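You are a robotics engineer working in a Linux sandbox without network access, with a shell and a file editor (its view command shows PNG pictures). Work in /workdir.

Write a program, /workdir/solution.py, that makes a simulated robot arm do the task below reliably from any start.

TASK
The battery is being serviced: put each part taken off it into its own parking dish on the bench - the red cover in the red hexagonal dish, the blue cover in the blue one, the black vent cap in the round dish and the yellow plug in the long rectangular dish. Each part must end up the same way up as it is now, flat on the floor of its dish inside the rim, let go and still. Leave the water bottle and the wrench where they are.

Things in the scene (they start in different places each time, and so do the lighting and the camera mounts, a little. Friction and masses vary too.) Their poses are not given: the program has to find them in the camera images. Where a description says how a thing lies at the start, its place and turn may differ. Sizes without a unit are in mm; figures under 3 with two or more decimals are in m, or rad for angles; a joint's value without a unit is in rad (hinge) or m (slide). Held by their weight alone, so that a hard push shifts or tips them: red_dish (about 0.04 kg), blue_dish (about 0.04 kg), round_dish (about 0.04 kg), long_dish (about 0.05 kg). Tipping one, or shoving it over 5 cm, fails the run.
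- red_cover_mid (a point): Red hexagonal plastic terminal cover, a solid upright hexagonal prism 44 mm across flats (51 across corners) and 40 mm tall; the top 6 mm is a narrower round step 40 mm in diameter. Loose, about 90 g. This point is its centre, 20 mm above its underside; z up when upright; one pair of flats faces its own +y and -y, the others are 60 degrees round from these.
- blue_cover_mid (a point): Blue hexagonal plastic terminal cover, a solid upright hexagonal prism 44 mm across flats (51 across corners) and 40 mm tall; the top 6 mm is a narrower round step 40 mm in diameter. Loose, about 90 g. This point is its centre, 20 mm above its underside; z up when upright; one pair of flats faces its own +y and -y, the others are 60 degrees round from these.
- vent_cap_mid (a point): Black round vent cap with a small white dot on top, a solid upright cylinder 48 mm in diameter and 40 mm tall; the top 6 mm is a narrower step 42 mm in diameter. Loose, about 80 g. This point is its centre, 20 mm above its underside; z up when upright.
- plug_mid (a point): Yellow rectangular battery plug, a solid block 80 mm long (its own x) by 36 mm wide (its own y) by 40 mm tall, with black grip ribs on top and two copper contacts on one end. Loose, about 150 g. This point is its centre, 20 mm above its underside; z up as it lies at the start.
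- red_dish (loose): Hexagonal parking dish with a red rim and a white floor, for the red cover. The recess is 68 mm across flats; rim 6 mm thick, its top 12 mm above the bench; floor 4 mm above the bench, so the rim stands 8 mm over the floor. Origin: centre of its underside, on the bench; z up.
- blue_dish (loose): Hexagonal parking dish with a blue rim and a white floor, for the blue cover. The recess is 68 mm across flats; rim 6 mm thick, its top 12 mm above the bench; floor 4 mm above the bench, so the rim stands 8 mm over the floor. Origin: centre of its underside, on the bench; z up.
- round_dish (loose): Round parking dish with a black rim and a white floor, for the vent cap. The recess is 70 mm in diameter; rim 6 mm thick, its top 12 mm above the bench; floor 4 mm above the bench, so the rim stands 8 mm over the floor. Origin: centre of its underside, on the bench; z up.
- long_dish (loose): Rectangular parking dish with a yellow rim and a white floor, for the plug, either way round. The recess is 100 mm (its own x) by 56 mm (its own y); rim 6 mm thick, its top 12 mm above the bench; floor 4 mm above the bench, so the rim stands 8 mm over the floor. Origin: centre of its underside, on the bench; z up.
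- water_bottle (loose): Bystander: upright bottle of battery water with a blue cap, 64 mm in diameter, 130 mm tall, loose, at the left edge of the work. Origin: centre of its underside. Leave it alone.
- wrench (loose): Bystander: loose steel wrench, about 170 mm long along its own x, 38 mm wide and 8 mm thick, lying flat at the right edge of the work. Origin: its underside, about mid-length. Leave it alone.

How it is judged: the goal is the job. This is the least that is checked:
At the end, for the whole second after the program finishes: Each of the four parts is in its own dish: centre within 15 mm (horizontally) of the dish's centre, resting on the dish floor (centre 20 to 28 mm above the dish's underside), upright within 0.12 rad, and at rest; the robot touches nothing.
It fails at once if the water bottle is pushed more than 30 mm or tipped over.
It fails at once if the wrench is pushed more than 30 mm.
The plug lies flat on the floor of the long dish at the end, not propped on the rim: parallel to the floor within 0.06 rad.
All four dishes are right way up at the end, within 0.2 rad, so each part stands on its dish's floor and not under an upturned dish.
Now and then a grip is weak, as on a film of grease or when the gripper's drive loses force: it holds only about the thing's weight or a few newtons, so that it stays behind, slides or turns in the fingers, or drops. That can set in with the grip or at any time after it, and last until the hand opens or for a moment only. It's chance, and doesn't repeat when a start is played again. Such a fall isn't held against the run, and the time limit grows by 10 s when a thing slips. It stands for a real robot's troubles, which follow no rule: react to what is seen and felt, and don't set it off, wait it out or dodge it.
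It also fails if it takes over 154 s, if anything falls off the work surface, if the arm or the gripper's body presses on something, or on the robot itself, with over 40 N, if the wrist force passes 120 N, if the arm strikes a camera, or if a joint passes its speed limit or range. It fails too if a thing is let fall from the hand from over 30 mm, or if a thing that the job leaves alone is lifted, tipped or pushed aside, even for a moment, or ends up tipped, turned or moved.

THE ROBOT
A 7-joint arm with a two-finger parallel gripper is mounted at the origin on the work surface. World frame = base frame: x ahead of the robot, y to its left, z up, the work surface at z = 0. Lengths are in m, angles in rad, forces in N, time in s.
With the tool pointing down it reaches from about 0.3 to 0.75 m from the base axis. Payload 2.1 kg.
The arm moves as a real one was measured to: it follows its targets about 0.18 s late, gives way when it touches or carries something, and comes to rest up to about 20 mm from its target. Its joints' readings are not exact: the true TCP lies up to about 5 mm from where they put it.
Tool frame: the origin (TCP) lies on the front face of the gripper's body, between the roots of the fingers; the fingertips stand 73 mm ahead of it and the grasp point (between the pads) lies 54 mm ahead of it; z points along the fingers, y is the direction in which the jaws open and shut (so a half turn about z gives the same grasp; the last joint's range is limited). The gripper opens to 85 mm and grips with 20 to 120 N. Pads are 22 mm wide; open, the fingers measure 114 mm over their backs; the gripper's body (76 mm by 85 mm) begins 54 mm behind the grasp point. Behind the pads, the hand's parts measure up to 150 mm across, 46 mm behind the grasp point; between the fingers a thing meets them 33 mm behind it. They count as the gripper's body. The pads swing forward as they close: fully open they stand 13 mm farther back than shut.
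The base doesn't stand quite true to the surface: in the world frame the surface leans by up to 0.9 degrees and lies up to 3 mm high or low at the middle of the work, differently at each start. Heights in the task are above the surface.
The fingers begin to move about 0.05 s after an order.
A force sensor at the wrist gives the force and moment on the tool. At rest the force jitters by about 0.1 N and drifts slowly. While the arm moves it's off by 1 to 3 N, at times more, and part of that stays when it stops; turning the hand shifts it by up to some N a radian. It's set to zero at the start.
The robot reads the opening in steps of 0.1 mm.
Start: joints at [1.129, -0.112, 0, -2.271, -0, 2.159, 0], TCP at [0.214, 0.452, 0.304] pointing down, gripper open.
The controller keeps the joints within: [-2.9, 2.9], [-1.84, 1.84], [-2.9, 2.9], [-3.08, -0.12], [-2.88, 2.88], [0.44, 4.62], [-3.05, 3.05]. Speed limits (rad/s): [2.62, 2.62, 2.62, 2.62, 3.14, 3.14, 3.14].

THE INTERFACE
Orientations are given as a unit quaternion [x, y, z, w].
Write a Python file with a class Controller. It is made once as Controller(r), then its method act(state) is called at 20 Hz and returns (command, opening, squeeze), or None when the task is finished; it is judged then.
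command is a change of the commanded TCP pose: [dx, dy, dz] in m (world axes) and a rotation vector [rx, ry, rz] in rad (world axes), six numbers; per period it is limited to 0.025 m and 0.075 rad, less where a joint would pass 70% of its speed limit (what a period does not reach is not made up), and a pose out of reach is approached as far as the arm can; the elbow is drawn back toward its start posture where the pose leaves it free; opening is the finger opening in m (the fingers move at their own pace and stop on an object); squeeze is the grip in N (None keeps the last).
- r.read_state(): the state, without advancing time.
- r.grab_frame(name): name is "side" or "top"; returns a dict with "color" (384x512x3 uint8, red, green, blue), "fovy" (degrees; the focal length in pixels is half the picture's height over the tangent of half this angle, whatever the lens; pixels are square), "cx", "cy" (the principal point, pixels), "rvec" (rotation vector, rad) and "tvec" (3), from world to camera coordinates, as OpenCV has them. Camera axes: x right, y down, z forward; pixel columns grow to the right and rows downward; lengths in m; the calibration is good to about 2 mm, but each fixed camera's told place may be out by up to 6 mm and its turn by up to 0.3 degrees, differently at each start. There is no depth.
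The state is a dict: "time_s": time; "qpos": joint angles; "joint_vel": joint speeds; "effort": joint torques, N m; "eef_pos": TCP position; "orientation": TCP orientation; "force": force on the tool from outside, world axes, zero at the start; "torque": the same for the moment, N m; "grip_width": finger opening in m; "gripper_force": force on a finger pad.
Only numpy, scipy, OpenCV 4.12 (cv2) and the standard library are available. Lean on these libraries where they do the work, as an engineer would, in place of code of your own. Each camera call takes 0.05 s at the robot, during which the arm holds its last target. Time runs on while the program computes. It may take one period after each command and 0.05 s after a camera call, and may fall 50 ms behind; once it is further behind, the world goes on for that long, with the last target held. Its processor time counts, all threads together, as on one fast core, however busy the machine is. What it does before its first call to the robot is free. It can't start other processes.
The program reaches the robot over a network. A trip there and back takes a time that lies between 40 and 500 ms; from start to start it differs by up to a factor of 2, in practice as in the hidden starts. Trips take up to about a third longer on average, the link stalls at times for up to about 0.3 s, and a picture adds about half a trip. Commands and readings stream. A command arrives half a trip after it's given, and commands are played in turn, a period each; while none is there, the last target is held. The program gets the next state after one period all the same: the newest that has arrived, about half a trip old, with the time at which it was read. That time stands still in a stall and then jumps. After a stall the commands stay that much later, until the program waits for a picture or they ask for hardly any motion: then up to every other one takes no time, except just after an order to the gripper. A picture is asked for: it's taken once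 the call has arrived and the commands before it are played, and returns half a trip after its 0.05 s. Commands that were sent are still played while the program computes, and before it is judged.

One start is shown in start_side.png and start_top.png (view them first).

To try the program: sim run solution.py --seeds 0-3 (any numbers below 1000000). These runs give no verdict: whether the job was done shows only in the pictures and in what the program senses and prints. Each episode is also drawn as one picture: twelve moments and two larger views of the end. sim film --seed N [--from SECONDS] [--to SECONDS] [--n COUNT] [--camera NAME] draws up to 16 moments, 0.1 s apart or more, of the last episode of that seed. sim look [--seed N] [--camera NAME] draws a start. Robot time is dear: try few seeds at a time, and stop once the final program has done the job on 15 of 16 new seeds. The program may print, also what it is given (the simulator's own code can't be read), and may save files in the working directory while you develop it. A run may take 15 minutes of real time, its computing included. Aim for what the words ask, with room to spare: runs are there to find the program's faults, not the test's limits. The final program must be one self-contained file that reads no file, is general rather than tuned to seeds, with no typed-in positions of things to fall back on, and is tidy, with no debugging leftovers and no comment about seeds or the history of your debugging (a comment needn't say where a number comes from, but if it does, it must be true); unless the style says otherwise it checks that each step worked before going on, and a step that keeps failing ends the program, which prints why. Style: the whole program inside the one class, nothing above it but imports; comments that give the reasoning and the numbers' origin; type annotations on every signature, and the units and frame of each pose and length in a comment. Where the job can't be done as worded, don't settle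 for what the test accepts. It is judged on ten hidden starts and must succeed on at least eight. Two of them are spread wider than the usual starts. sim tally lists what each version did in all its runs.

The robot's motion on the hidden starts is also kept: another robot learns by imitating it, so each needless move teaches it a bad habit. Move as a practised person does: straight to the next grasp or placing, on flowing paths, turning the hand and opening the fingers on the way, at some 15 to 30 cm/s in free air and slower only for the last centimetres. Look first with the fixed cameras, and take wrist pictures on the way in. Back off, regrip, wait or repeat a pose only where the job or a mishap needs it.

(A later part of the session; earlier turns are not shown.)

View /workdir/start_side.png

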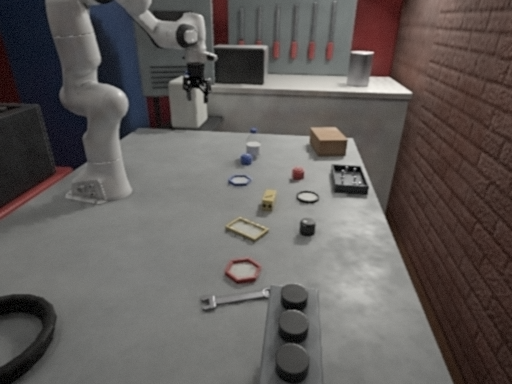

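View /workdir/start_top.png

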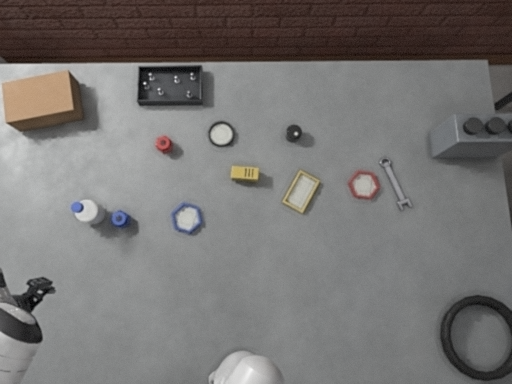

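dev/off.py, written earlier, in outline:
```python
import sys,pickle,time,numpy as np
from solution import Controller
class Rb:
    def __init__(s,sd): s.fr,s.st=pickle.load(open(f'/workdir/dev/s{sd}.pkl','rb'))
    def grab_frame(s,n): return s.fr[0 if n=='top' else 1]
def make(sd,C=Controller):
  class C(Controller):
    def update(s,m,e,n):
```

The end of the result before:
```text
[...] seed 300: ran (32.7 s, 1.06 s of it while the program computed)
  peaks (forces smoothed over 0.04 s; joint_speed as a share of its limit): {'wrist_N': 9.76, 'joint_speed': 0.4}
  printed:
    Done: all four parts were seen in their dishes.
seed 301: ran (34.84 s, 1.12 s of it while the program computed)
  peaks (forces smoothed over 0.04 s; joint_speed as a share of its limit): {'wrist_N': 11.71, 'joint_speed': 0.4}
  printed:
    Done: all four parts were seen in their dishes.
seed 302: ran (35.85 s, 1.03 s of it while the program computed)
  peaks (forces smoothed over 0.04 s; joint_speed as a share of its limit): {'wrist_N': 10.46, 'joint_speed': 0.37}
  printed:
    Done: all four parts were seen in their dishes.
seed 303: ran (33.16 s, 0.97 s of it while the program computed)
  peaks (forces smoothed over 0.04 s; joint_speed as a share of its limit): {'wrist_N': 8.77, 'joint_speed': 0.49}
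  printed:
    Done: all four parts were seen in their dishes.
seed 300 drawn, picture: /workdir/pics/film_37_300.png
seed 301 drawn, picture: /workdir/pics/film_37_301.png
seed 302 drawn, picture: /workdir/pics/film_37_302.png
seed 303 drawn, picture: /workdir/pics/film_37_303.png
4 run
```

```bash
cd /workdir; cat > dev/ends.py <<'E'
import sys,glob,cv2,numpy as np,os
rows=[]
for s in sys.argv[1:]:
    im=cv2.imread(max(glob.glob(f'/workdir/pics/film_*_{s}.png'),key=os.path.getmtime))[675:]
    a=cv2.resize(im[90:330,60:540],None,fx=1.75,fy=1.75,interpolation=cv2.INTER_CUBIC); b=cv2.resize(im[150:360,790:1030],None,fx=2,fy=2,interpolation=cv2.INTER_CUBIC)
    r=np.hstack([a,b]); cv2.putText(r,s,(5,22),0,.8,(0,255,255),2); rows.append(r)
cv2.imwrite('/workdir/dev/m.png',np.vstack(rows))
E
python3 dev/ends.py 300 301 302 303
```

View /workdir/dev/m.png

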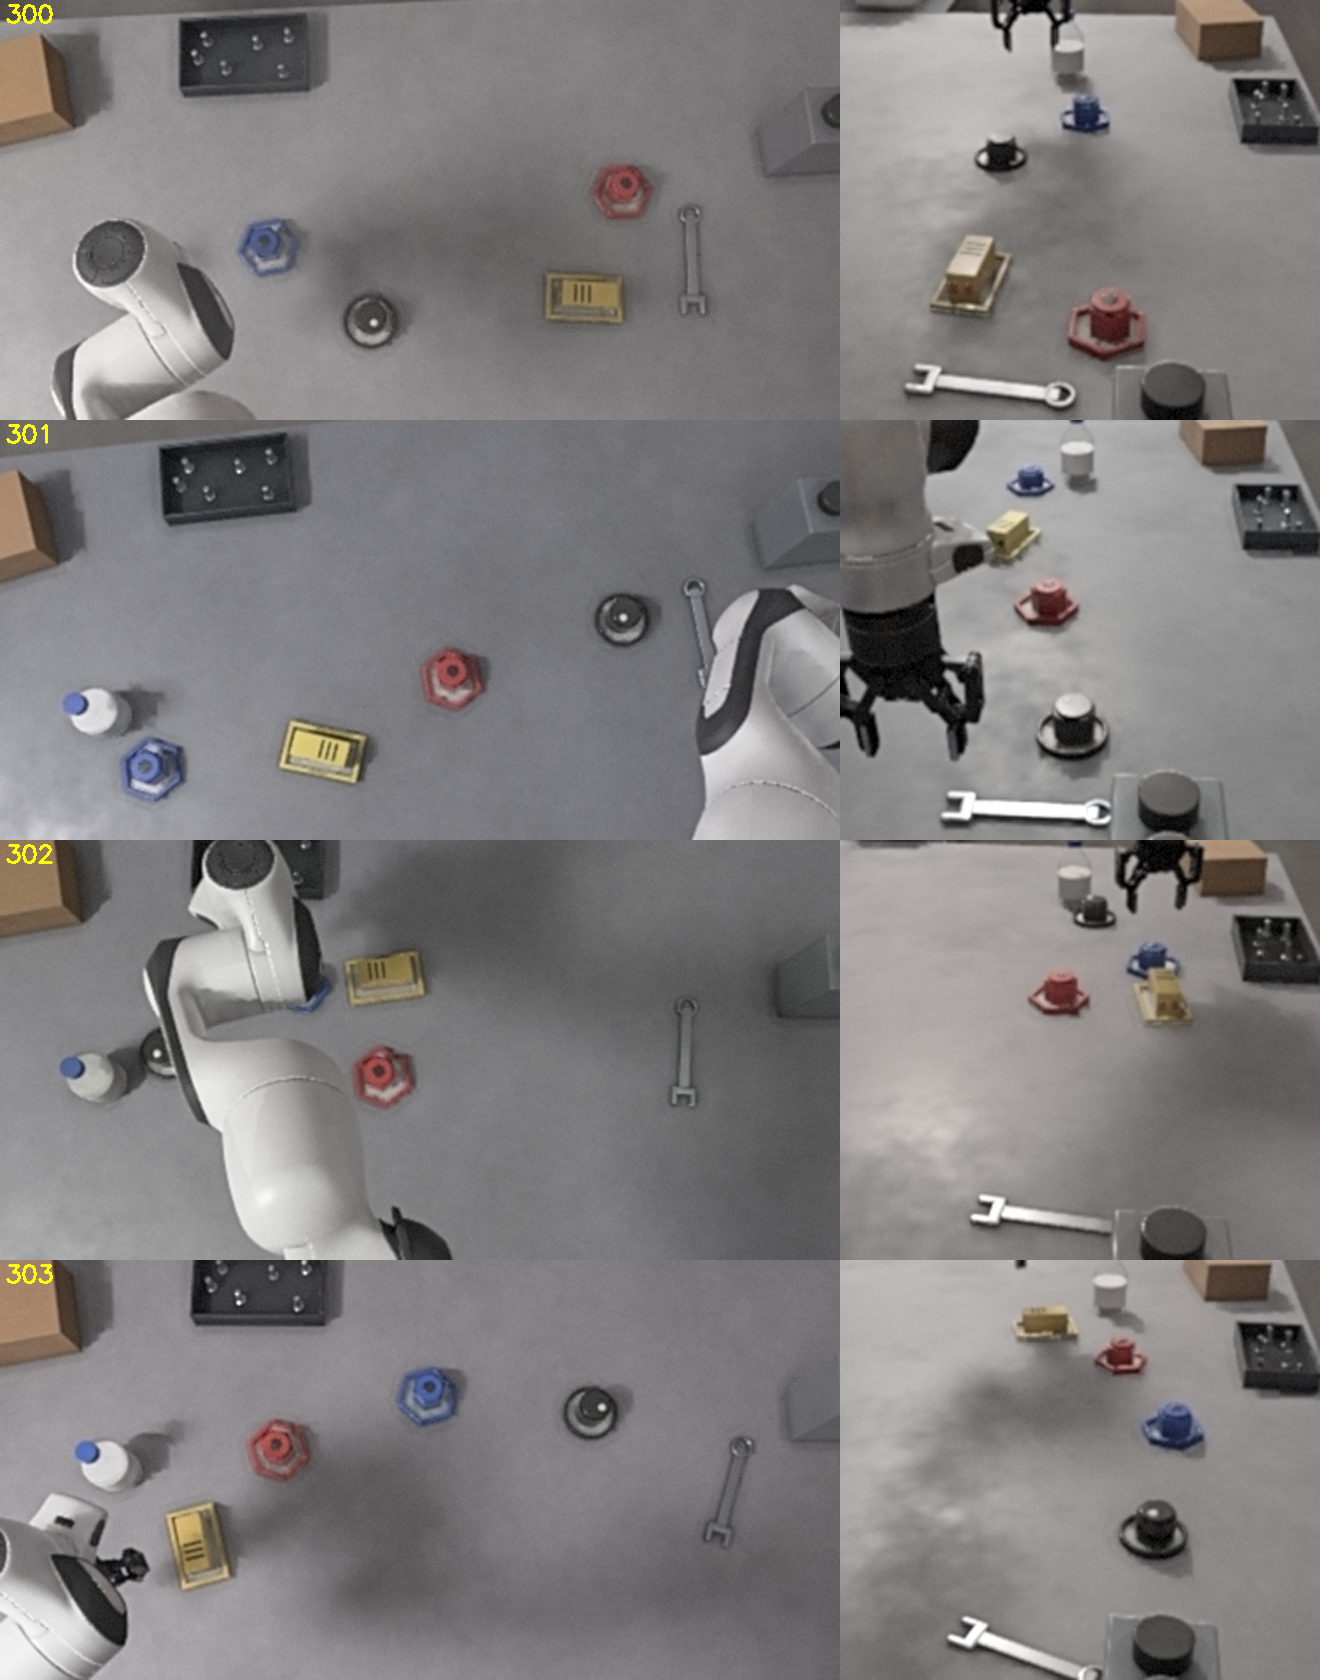

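```bash
cd /workdir/dev; cat > blk.py <<'E'
from off import *
import cv2
np.set_printoptions(precision=3)
ims=[]
for sd in (0,5):
    c=make(sd); top=c.look('top'); side=c.look('side'); print(top['eye'],side['eye'])
    row=[]
    for v in (top,side):
        im=cv2.resize(v['image'].astype(np.uint8),None,fx=1.7,fy=1.7)
        for r in (.5,.6,.7,.8,.9,1.0):
            for b in np.arange(-1.1,1.11,.1):
                u=(c.project(v,np.array([r*np.cos(b),r*np.sin(b),0]))*1.7).astype(int)
                if abs(u).max()<3000: cv2.circle(im,tuple(map(int,u)),2,(255,0,0) if r==.8 else (255,255,0),-1)
        row.append(im)
    ims.append(np.hstack(row))
cv2.imwrite('m.png',np.vstack(ims)[...,::-1])
E
python3 blk.py
```

View /workdir/dev/m.png

```text
[ 0.298 -0.047  1.182] [ 0.627 -1.052  0.584]
[ 0.301 -0.053  1.192] [ 0.634 -1.058  0.59 ]
```

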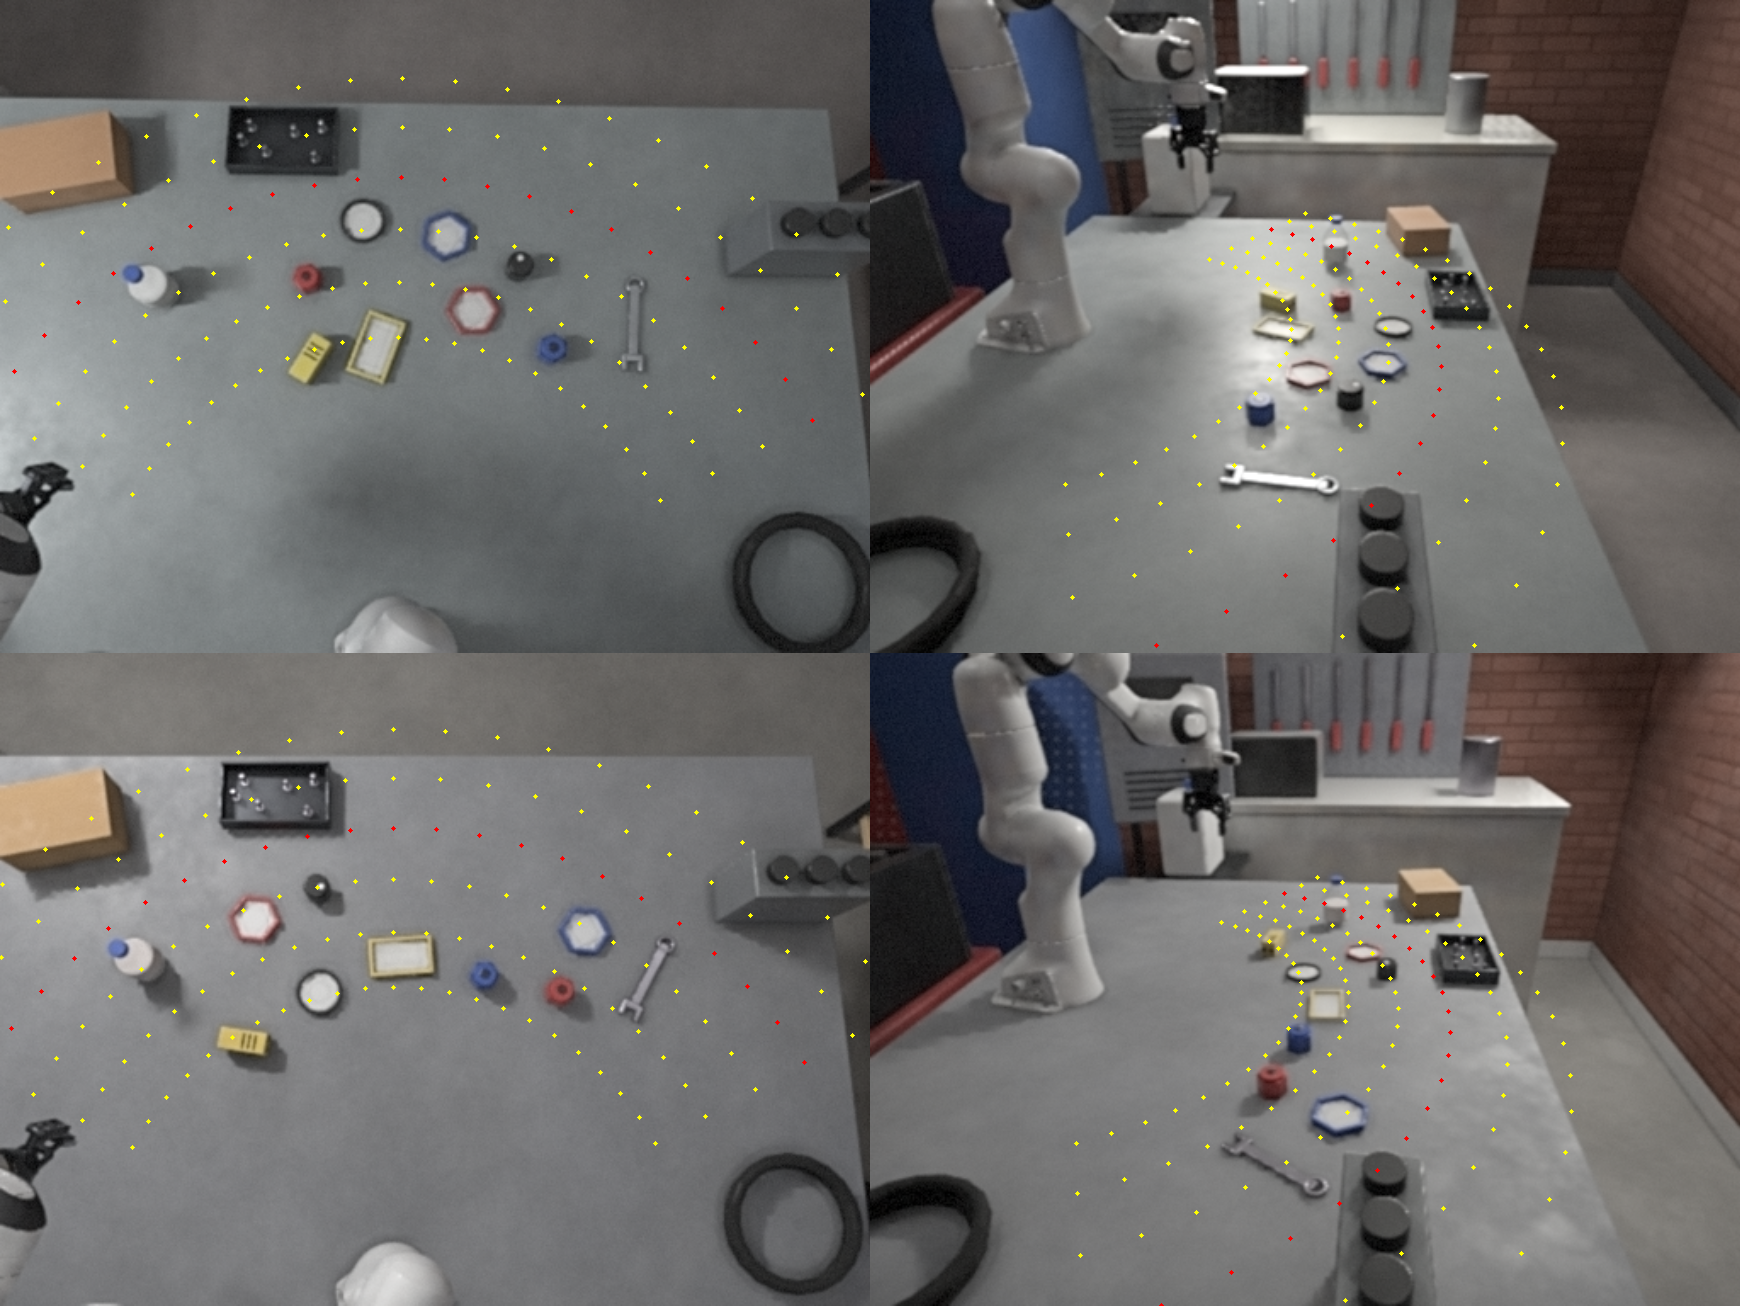

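```bash
cd /workdir; sim run solution.py --seeds 304-307; python3 dev/ends.py 304 305 306 307
```

View /workdir/dev/m.png

```text
seed 304: ran (36.98 s, 0.94 s of it while the program computed)
  peaks (forces smoothed over 0.04 s; joint_speed as a share of its limit): {'wrist_N': 9.65, 'joint_speed': 0.38}
  printed:
    Done: all four parts were seen in their dishes.
seed 305: ran (34.8 s, 1.19 s of it while the program computed)
  peaks (forces smoothed over 0.04 s; joint_speed as a share of its limit): {'wrist_N': 7.76, 'joint_speed': 0.37}
  printed:
    Done: all four parts were seen in their dishes.
seed 306: ran (37.95 s, 0.95 s of it while the program computed)
  peaks (forces smoothed over 0.04 s; joint_speed as a share of its limit): {'wrist_N': 9.1, 'joint_speed': 0.29}
  printed:
    Done: all four parts were seen in their dishes.
seed 307: ran (37.43 s, 0.99 s of it while the program computed)
  peaks (forces smoothed over 0.04 s; joint_speed as a share of its limit): {'wrist_N': 9.02, 'joint_speed': 0.34}
  printed:
    Done: all four parts were seen in their dishes.
seed 304 drawn, picture: /workdir/pics/film_41_304.png
seed 305 drawn, picture: /workdir/pics/film_41_305.png
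seed 306 drawn, picture: /workdir/pics/film_41_306.png
seed 307 drawn, picture: /workdir/pics/film_41_307.png
4 run
```

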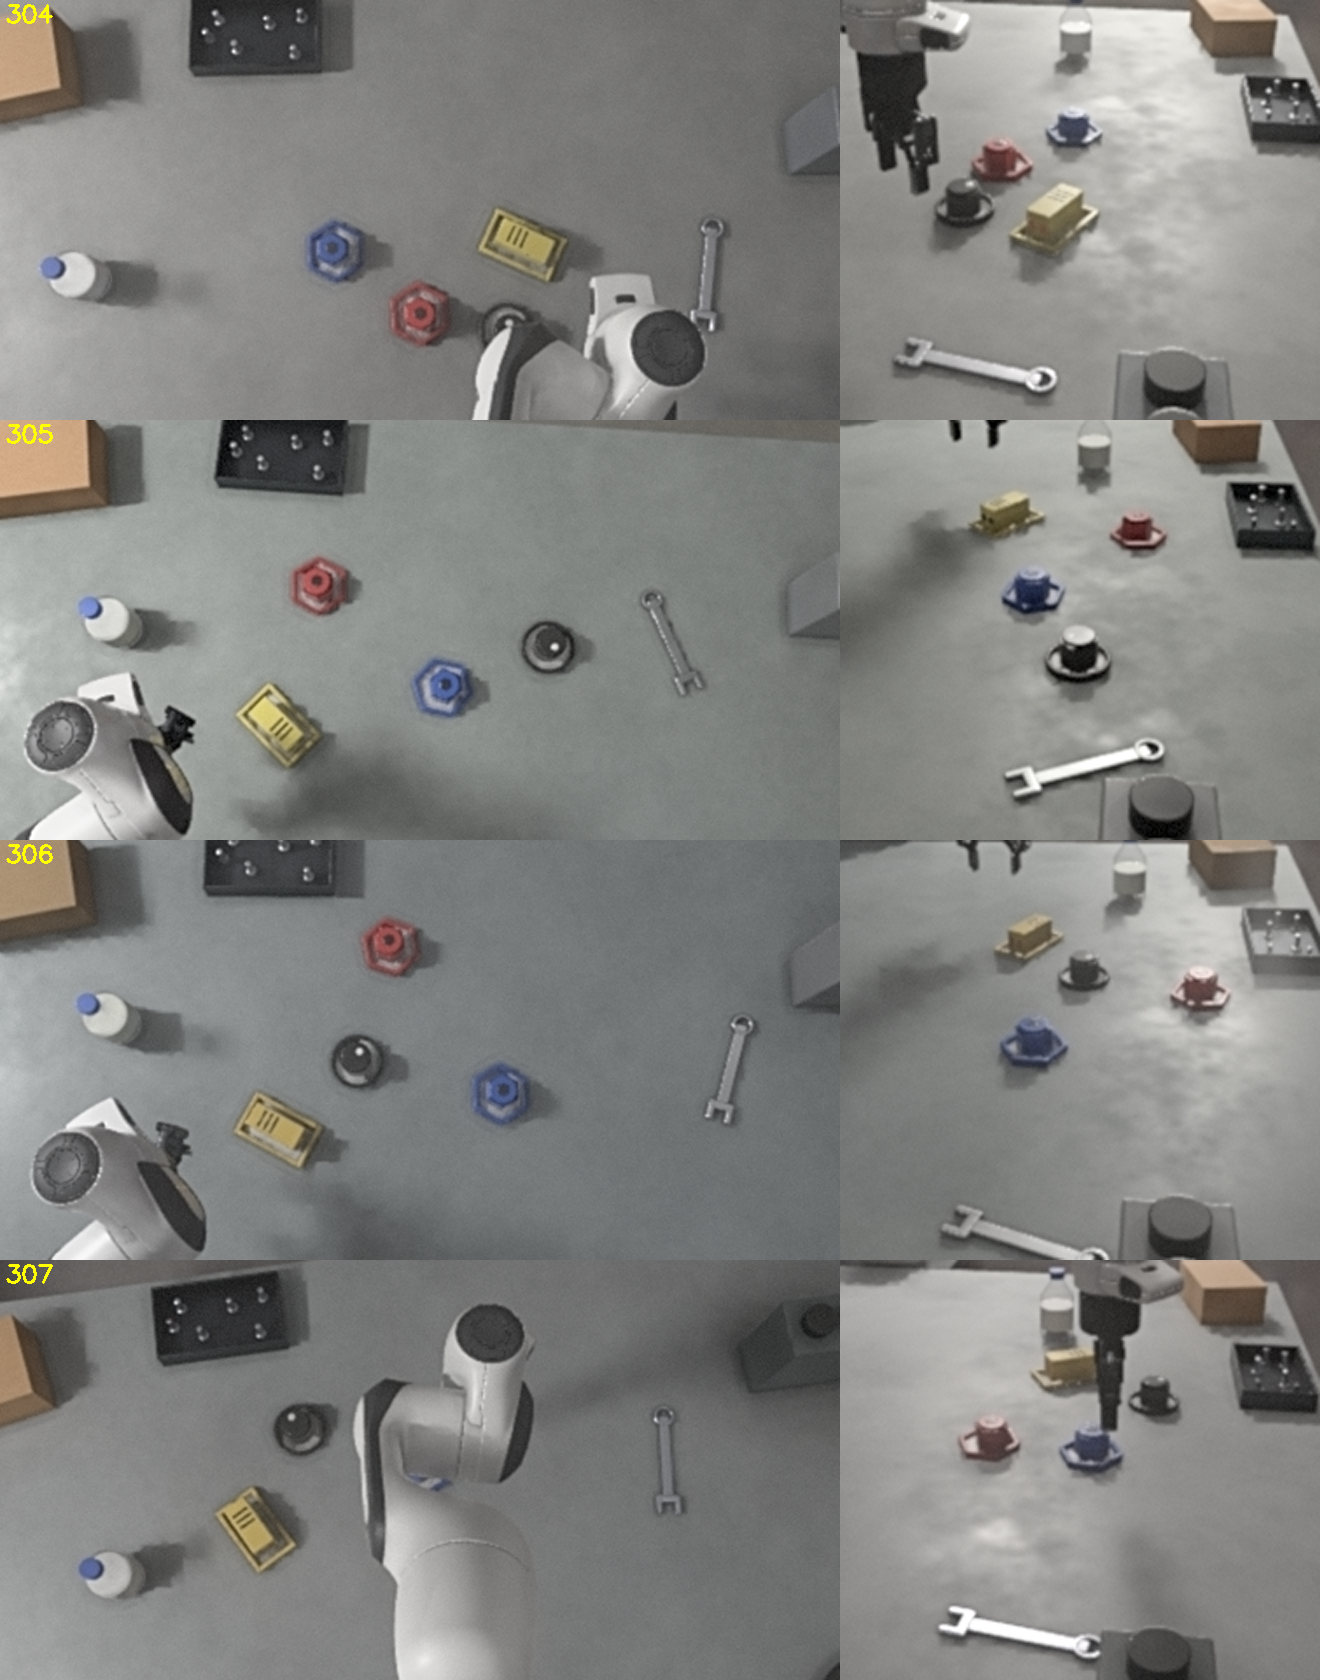

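```bash
cd /workdir; sim run solution.py --seeds 308-311; python3 dev/ends.py 308 309 310 311
```

View /workdir/dev/m.png

```text
seed 308: ran (36.62 s, 1.03 s of it while the program computed)
  peaks (forces smoothed over 0.04 s; joint_speed as a share of its limit): {'wrist_N': 9.22, 'joint_speed': 0.28}
  printed:
    Done: all four parts were seen in their dishes.
seed 309: ran (33.17 s, 0.98 s of it while the program computed)
  peaks (forces smoothed over 0.04 s; joint_speed as a share of its limit): {'wrist_N': 7.98, 'joint_speed': 0.31}
  printed:
    Done: all four parts were seen in their dishes.
seed 310: ran (39.03 s, 1.18 s of it while the program computed)
  peaks (forces smoothed over 0.04 s; joint_speed as a share of its limit): {'wrist_N': 8.93, 'joint_speed': 0.34}
  printed:
    Done: all four parts were seen in their dishes.
seed 311: ran (33.09 s, 0.99 s of it while the program computed)
  peaks (forces smoothed over 0.04 s; joint_speed as a share of its limit): {'wrist_N': 9.39, 'joint_speed': 0.39}
  printed:
    Done: all four parts were seen in their dishes.
seed 308 drawn, picture: /workdir/pics/film_45_308.png
seed 309 drawn, picture: /workdir/pics/film_45_309.png
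seed 310 drawn, picture: /workdir/pics/film_45_310.png
seed 311 drawn, picture: /workdir/pics/film_45_311.png
4 run
```

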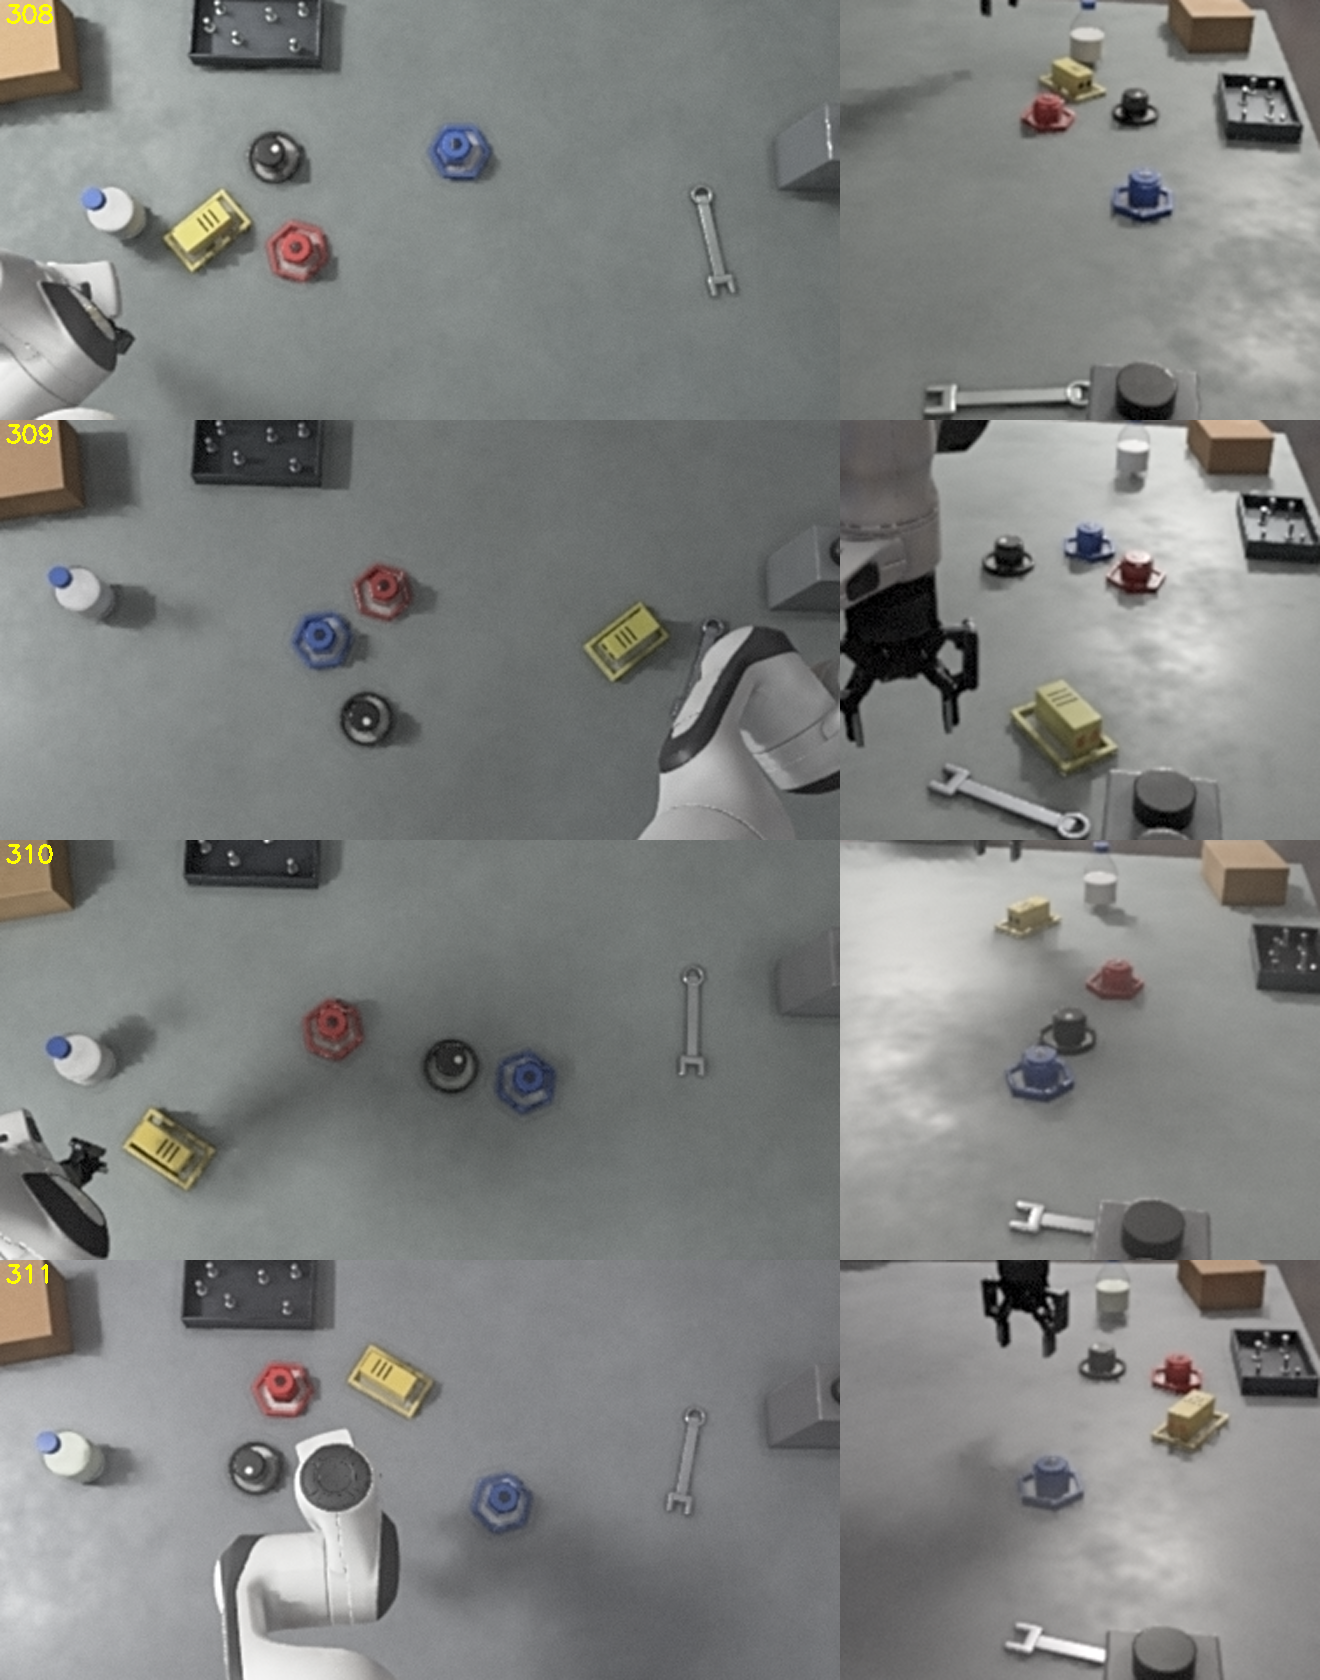

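```bash
cd /workdir; sim run solution.py --seeds 312-315; python3 dev/ends.py 312 313 314 315
```

View /workdir/dev/m.png

```text
seed 312: ran (39.48 s, 1.12 s of it while the program computed)
  peaks (forces smoothed over 0.04 s; joint_speed as a share of its limit): {'wrist_N': 8.54, 'joint_speed': 0.38}
  printed:
    The plug slipped out of the fingers.
    Done: all four parts were seen in their dishes.
seed 313: ran (34.8 s, 1.04 s of it while the program computed)
  peaks (forces smoothed over 0.04 s; joint_speed as a share of its limit): {'wrist_N': 8.41, 'joint_speed': 0.38}
  printed:
    Done: all four parts were seen in their dishes.
seed 314: ran (35.75 s, 1.17 s of it while the program computed)
  peaks (forces smoothed over 0.04 s; joint_speed as a share of its limit): {'wrist_N': 9.24, 'joint_speed': 0.43}
  printed:
    Done: all four parts were seen in their dishes.
seed 315: ran (34.36 s, 0.92 s of it while the program computed)
  peaks (forces smoothed over 0.04 s; joint_speed as a share of its limit): {'wrist_N': 9.37, 'joint_speed': 0.39}
  printed:
    Done: all four parts were seen in their dishes.
seed 312 drawn, picture: /workdir/pics/film_49_312.png
seed 313 drawn, picture: /workdir/pics/film_49_313.png
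seed 314 drawn, picture: /workdir/pics/film_49_314.png
seed 315 drawn, picture: /workdir/pics/film_49_315.png
4 run
```

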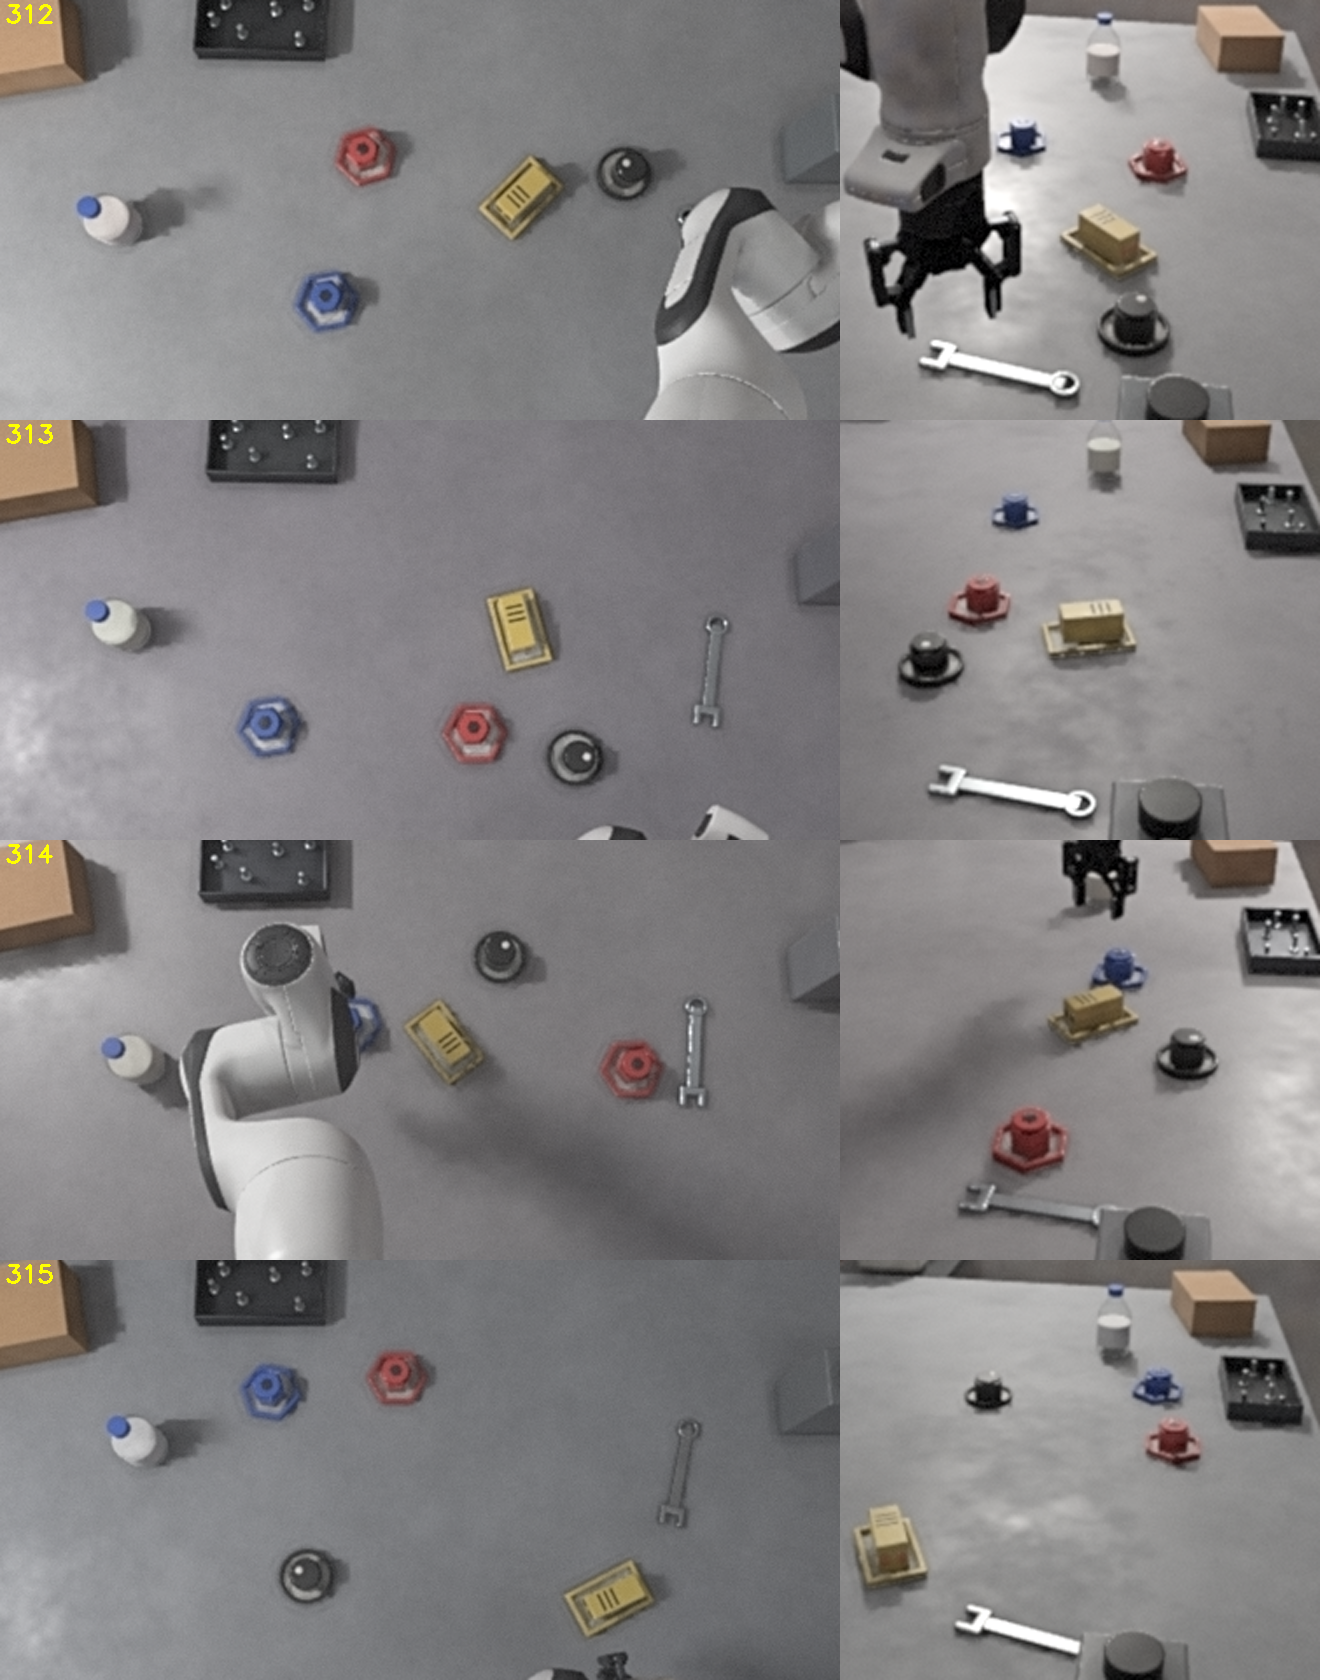

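```bash
cd /workdir; cmp solution.py dev/final1.py && echo same; sim tally | tail -25; for s in 301 302 308 314; do sim film --seed $s --n 2 --camera top; done; sim film --seed 312 --n 16
```

```text
same
version 1, dev/probe.py: 12 runs, on seeds 0-11; peak wrist force 0 N, highest fall 0 mm, largest shift of a thing to be left alone 0 mm
version 2, dev/exp.py: 1 runs, on seeds 0; peak wrist force 47 N, highest fall 6 mm, largest shift of a thing to be left alone 0 mm
version 3, dev/run.py: 4 runs, on seeds 0-3; peak wrist force 20 N, highest fall 1 mm, largest shift of a thing to be left alone 0 mm
version 4, dev/run.py: 4 runs, on seeds 4-7; peak wrist force 10 N, highest fall 0 mm, largest shift of a thing to be left alone 0 mm
version 5, dev/run.py: 3 runs, on seeds 8-10; peak wrist force 34 N, highest fall 18 mm, largest shift of a thing to be left alone 0 mm
version 6, dev/run.py: 3 runs, on seeds 8-10; peak wrist force 15 N, highest fall 38 mm, largest shift of a thing to be left alone 0 mm
version 7, dev/run.py: 3 runs, on seeds 11-13; peak wrist force 10 N, highest fall 0 mm, largest shift of a thing to be left alone 0 mm
version 8, dev/run.py: 1 runs, on seeds 8; peak wrist force 11 N, highest fall 11 mm, largest shift of a thing to be left alone 0 mm
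version 9, dev/run.py: 2 runs, on seeds 14-15; peak wrist force 10 N, highest fall 1 mm, largest shift of a thing to be left alone 0 mm
version 10, solution.py as it stands: 16 runs, on seeds 300-315; peak wrist force 12 N, highest fall 0 mm, largest shift of a thing to be left alone 11 mm
picture: /workdir/pics/part_1_301.png
picture: /workdir/pics/part_2_302.png
picture: /workdir/pics/part_3_308.png
picture: /workdir/pics/part_4_314.png
picture: /workdir/pics/part_5_312.png
```

```bash
cd /workdir; for s in $(seq 300 315); do sim film --seed $s --n 2 --camera top; done; python3 -c "
import cv2;print(cv2.imread('/workdir/pics/part_1_301.png').shape)"
```

View /workdir/pics/part_3_308.png

```text
picture: /workdir/pics/part_6_300.png
picture: /workdir/pics/part_7_301.png
picture: /workdir/pics/part_8_302.png
picture: /workdir/pics/part_9_303.png
picture: /workdir/pics/part_10_304.png
picture: /workdir/pics/part_11_305.png
picture: /workdir/pics/part_12_306.png
picture: /workdir/pics/part_13_307.png
picture: /workdir/pics/part_14_308.png
picture: /workdir/pics/part_15_309.png
picture: /workdir/pics/part_16_310.png
picture: /workdir/pics/part_17_311.png
picture: /workdir/pics/part_18_312.png
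picture: /workdir/pics/part_19_313.png
picture: /workdir/pics/part_20_314.png
picture: /workdir/pics/part_21_315.png
(450, 1200, 3)
```

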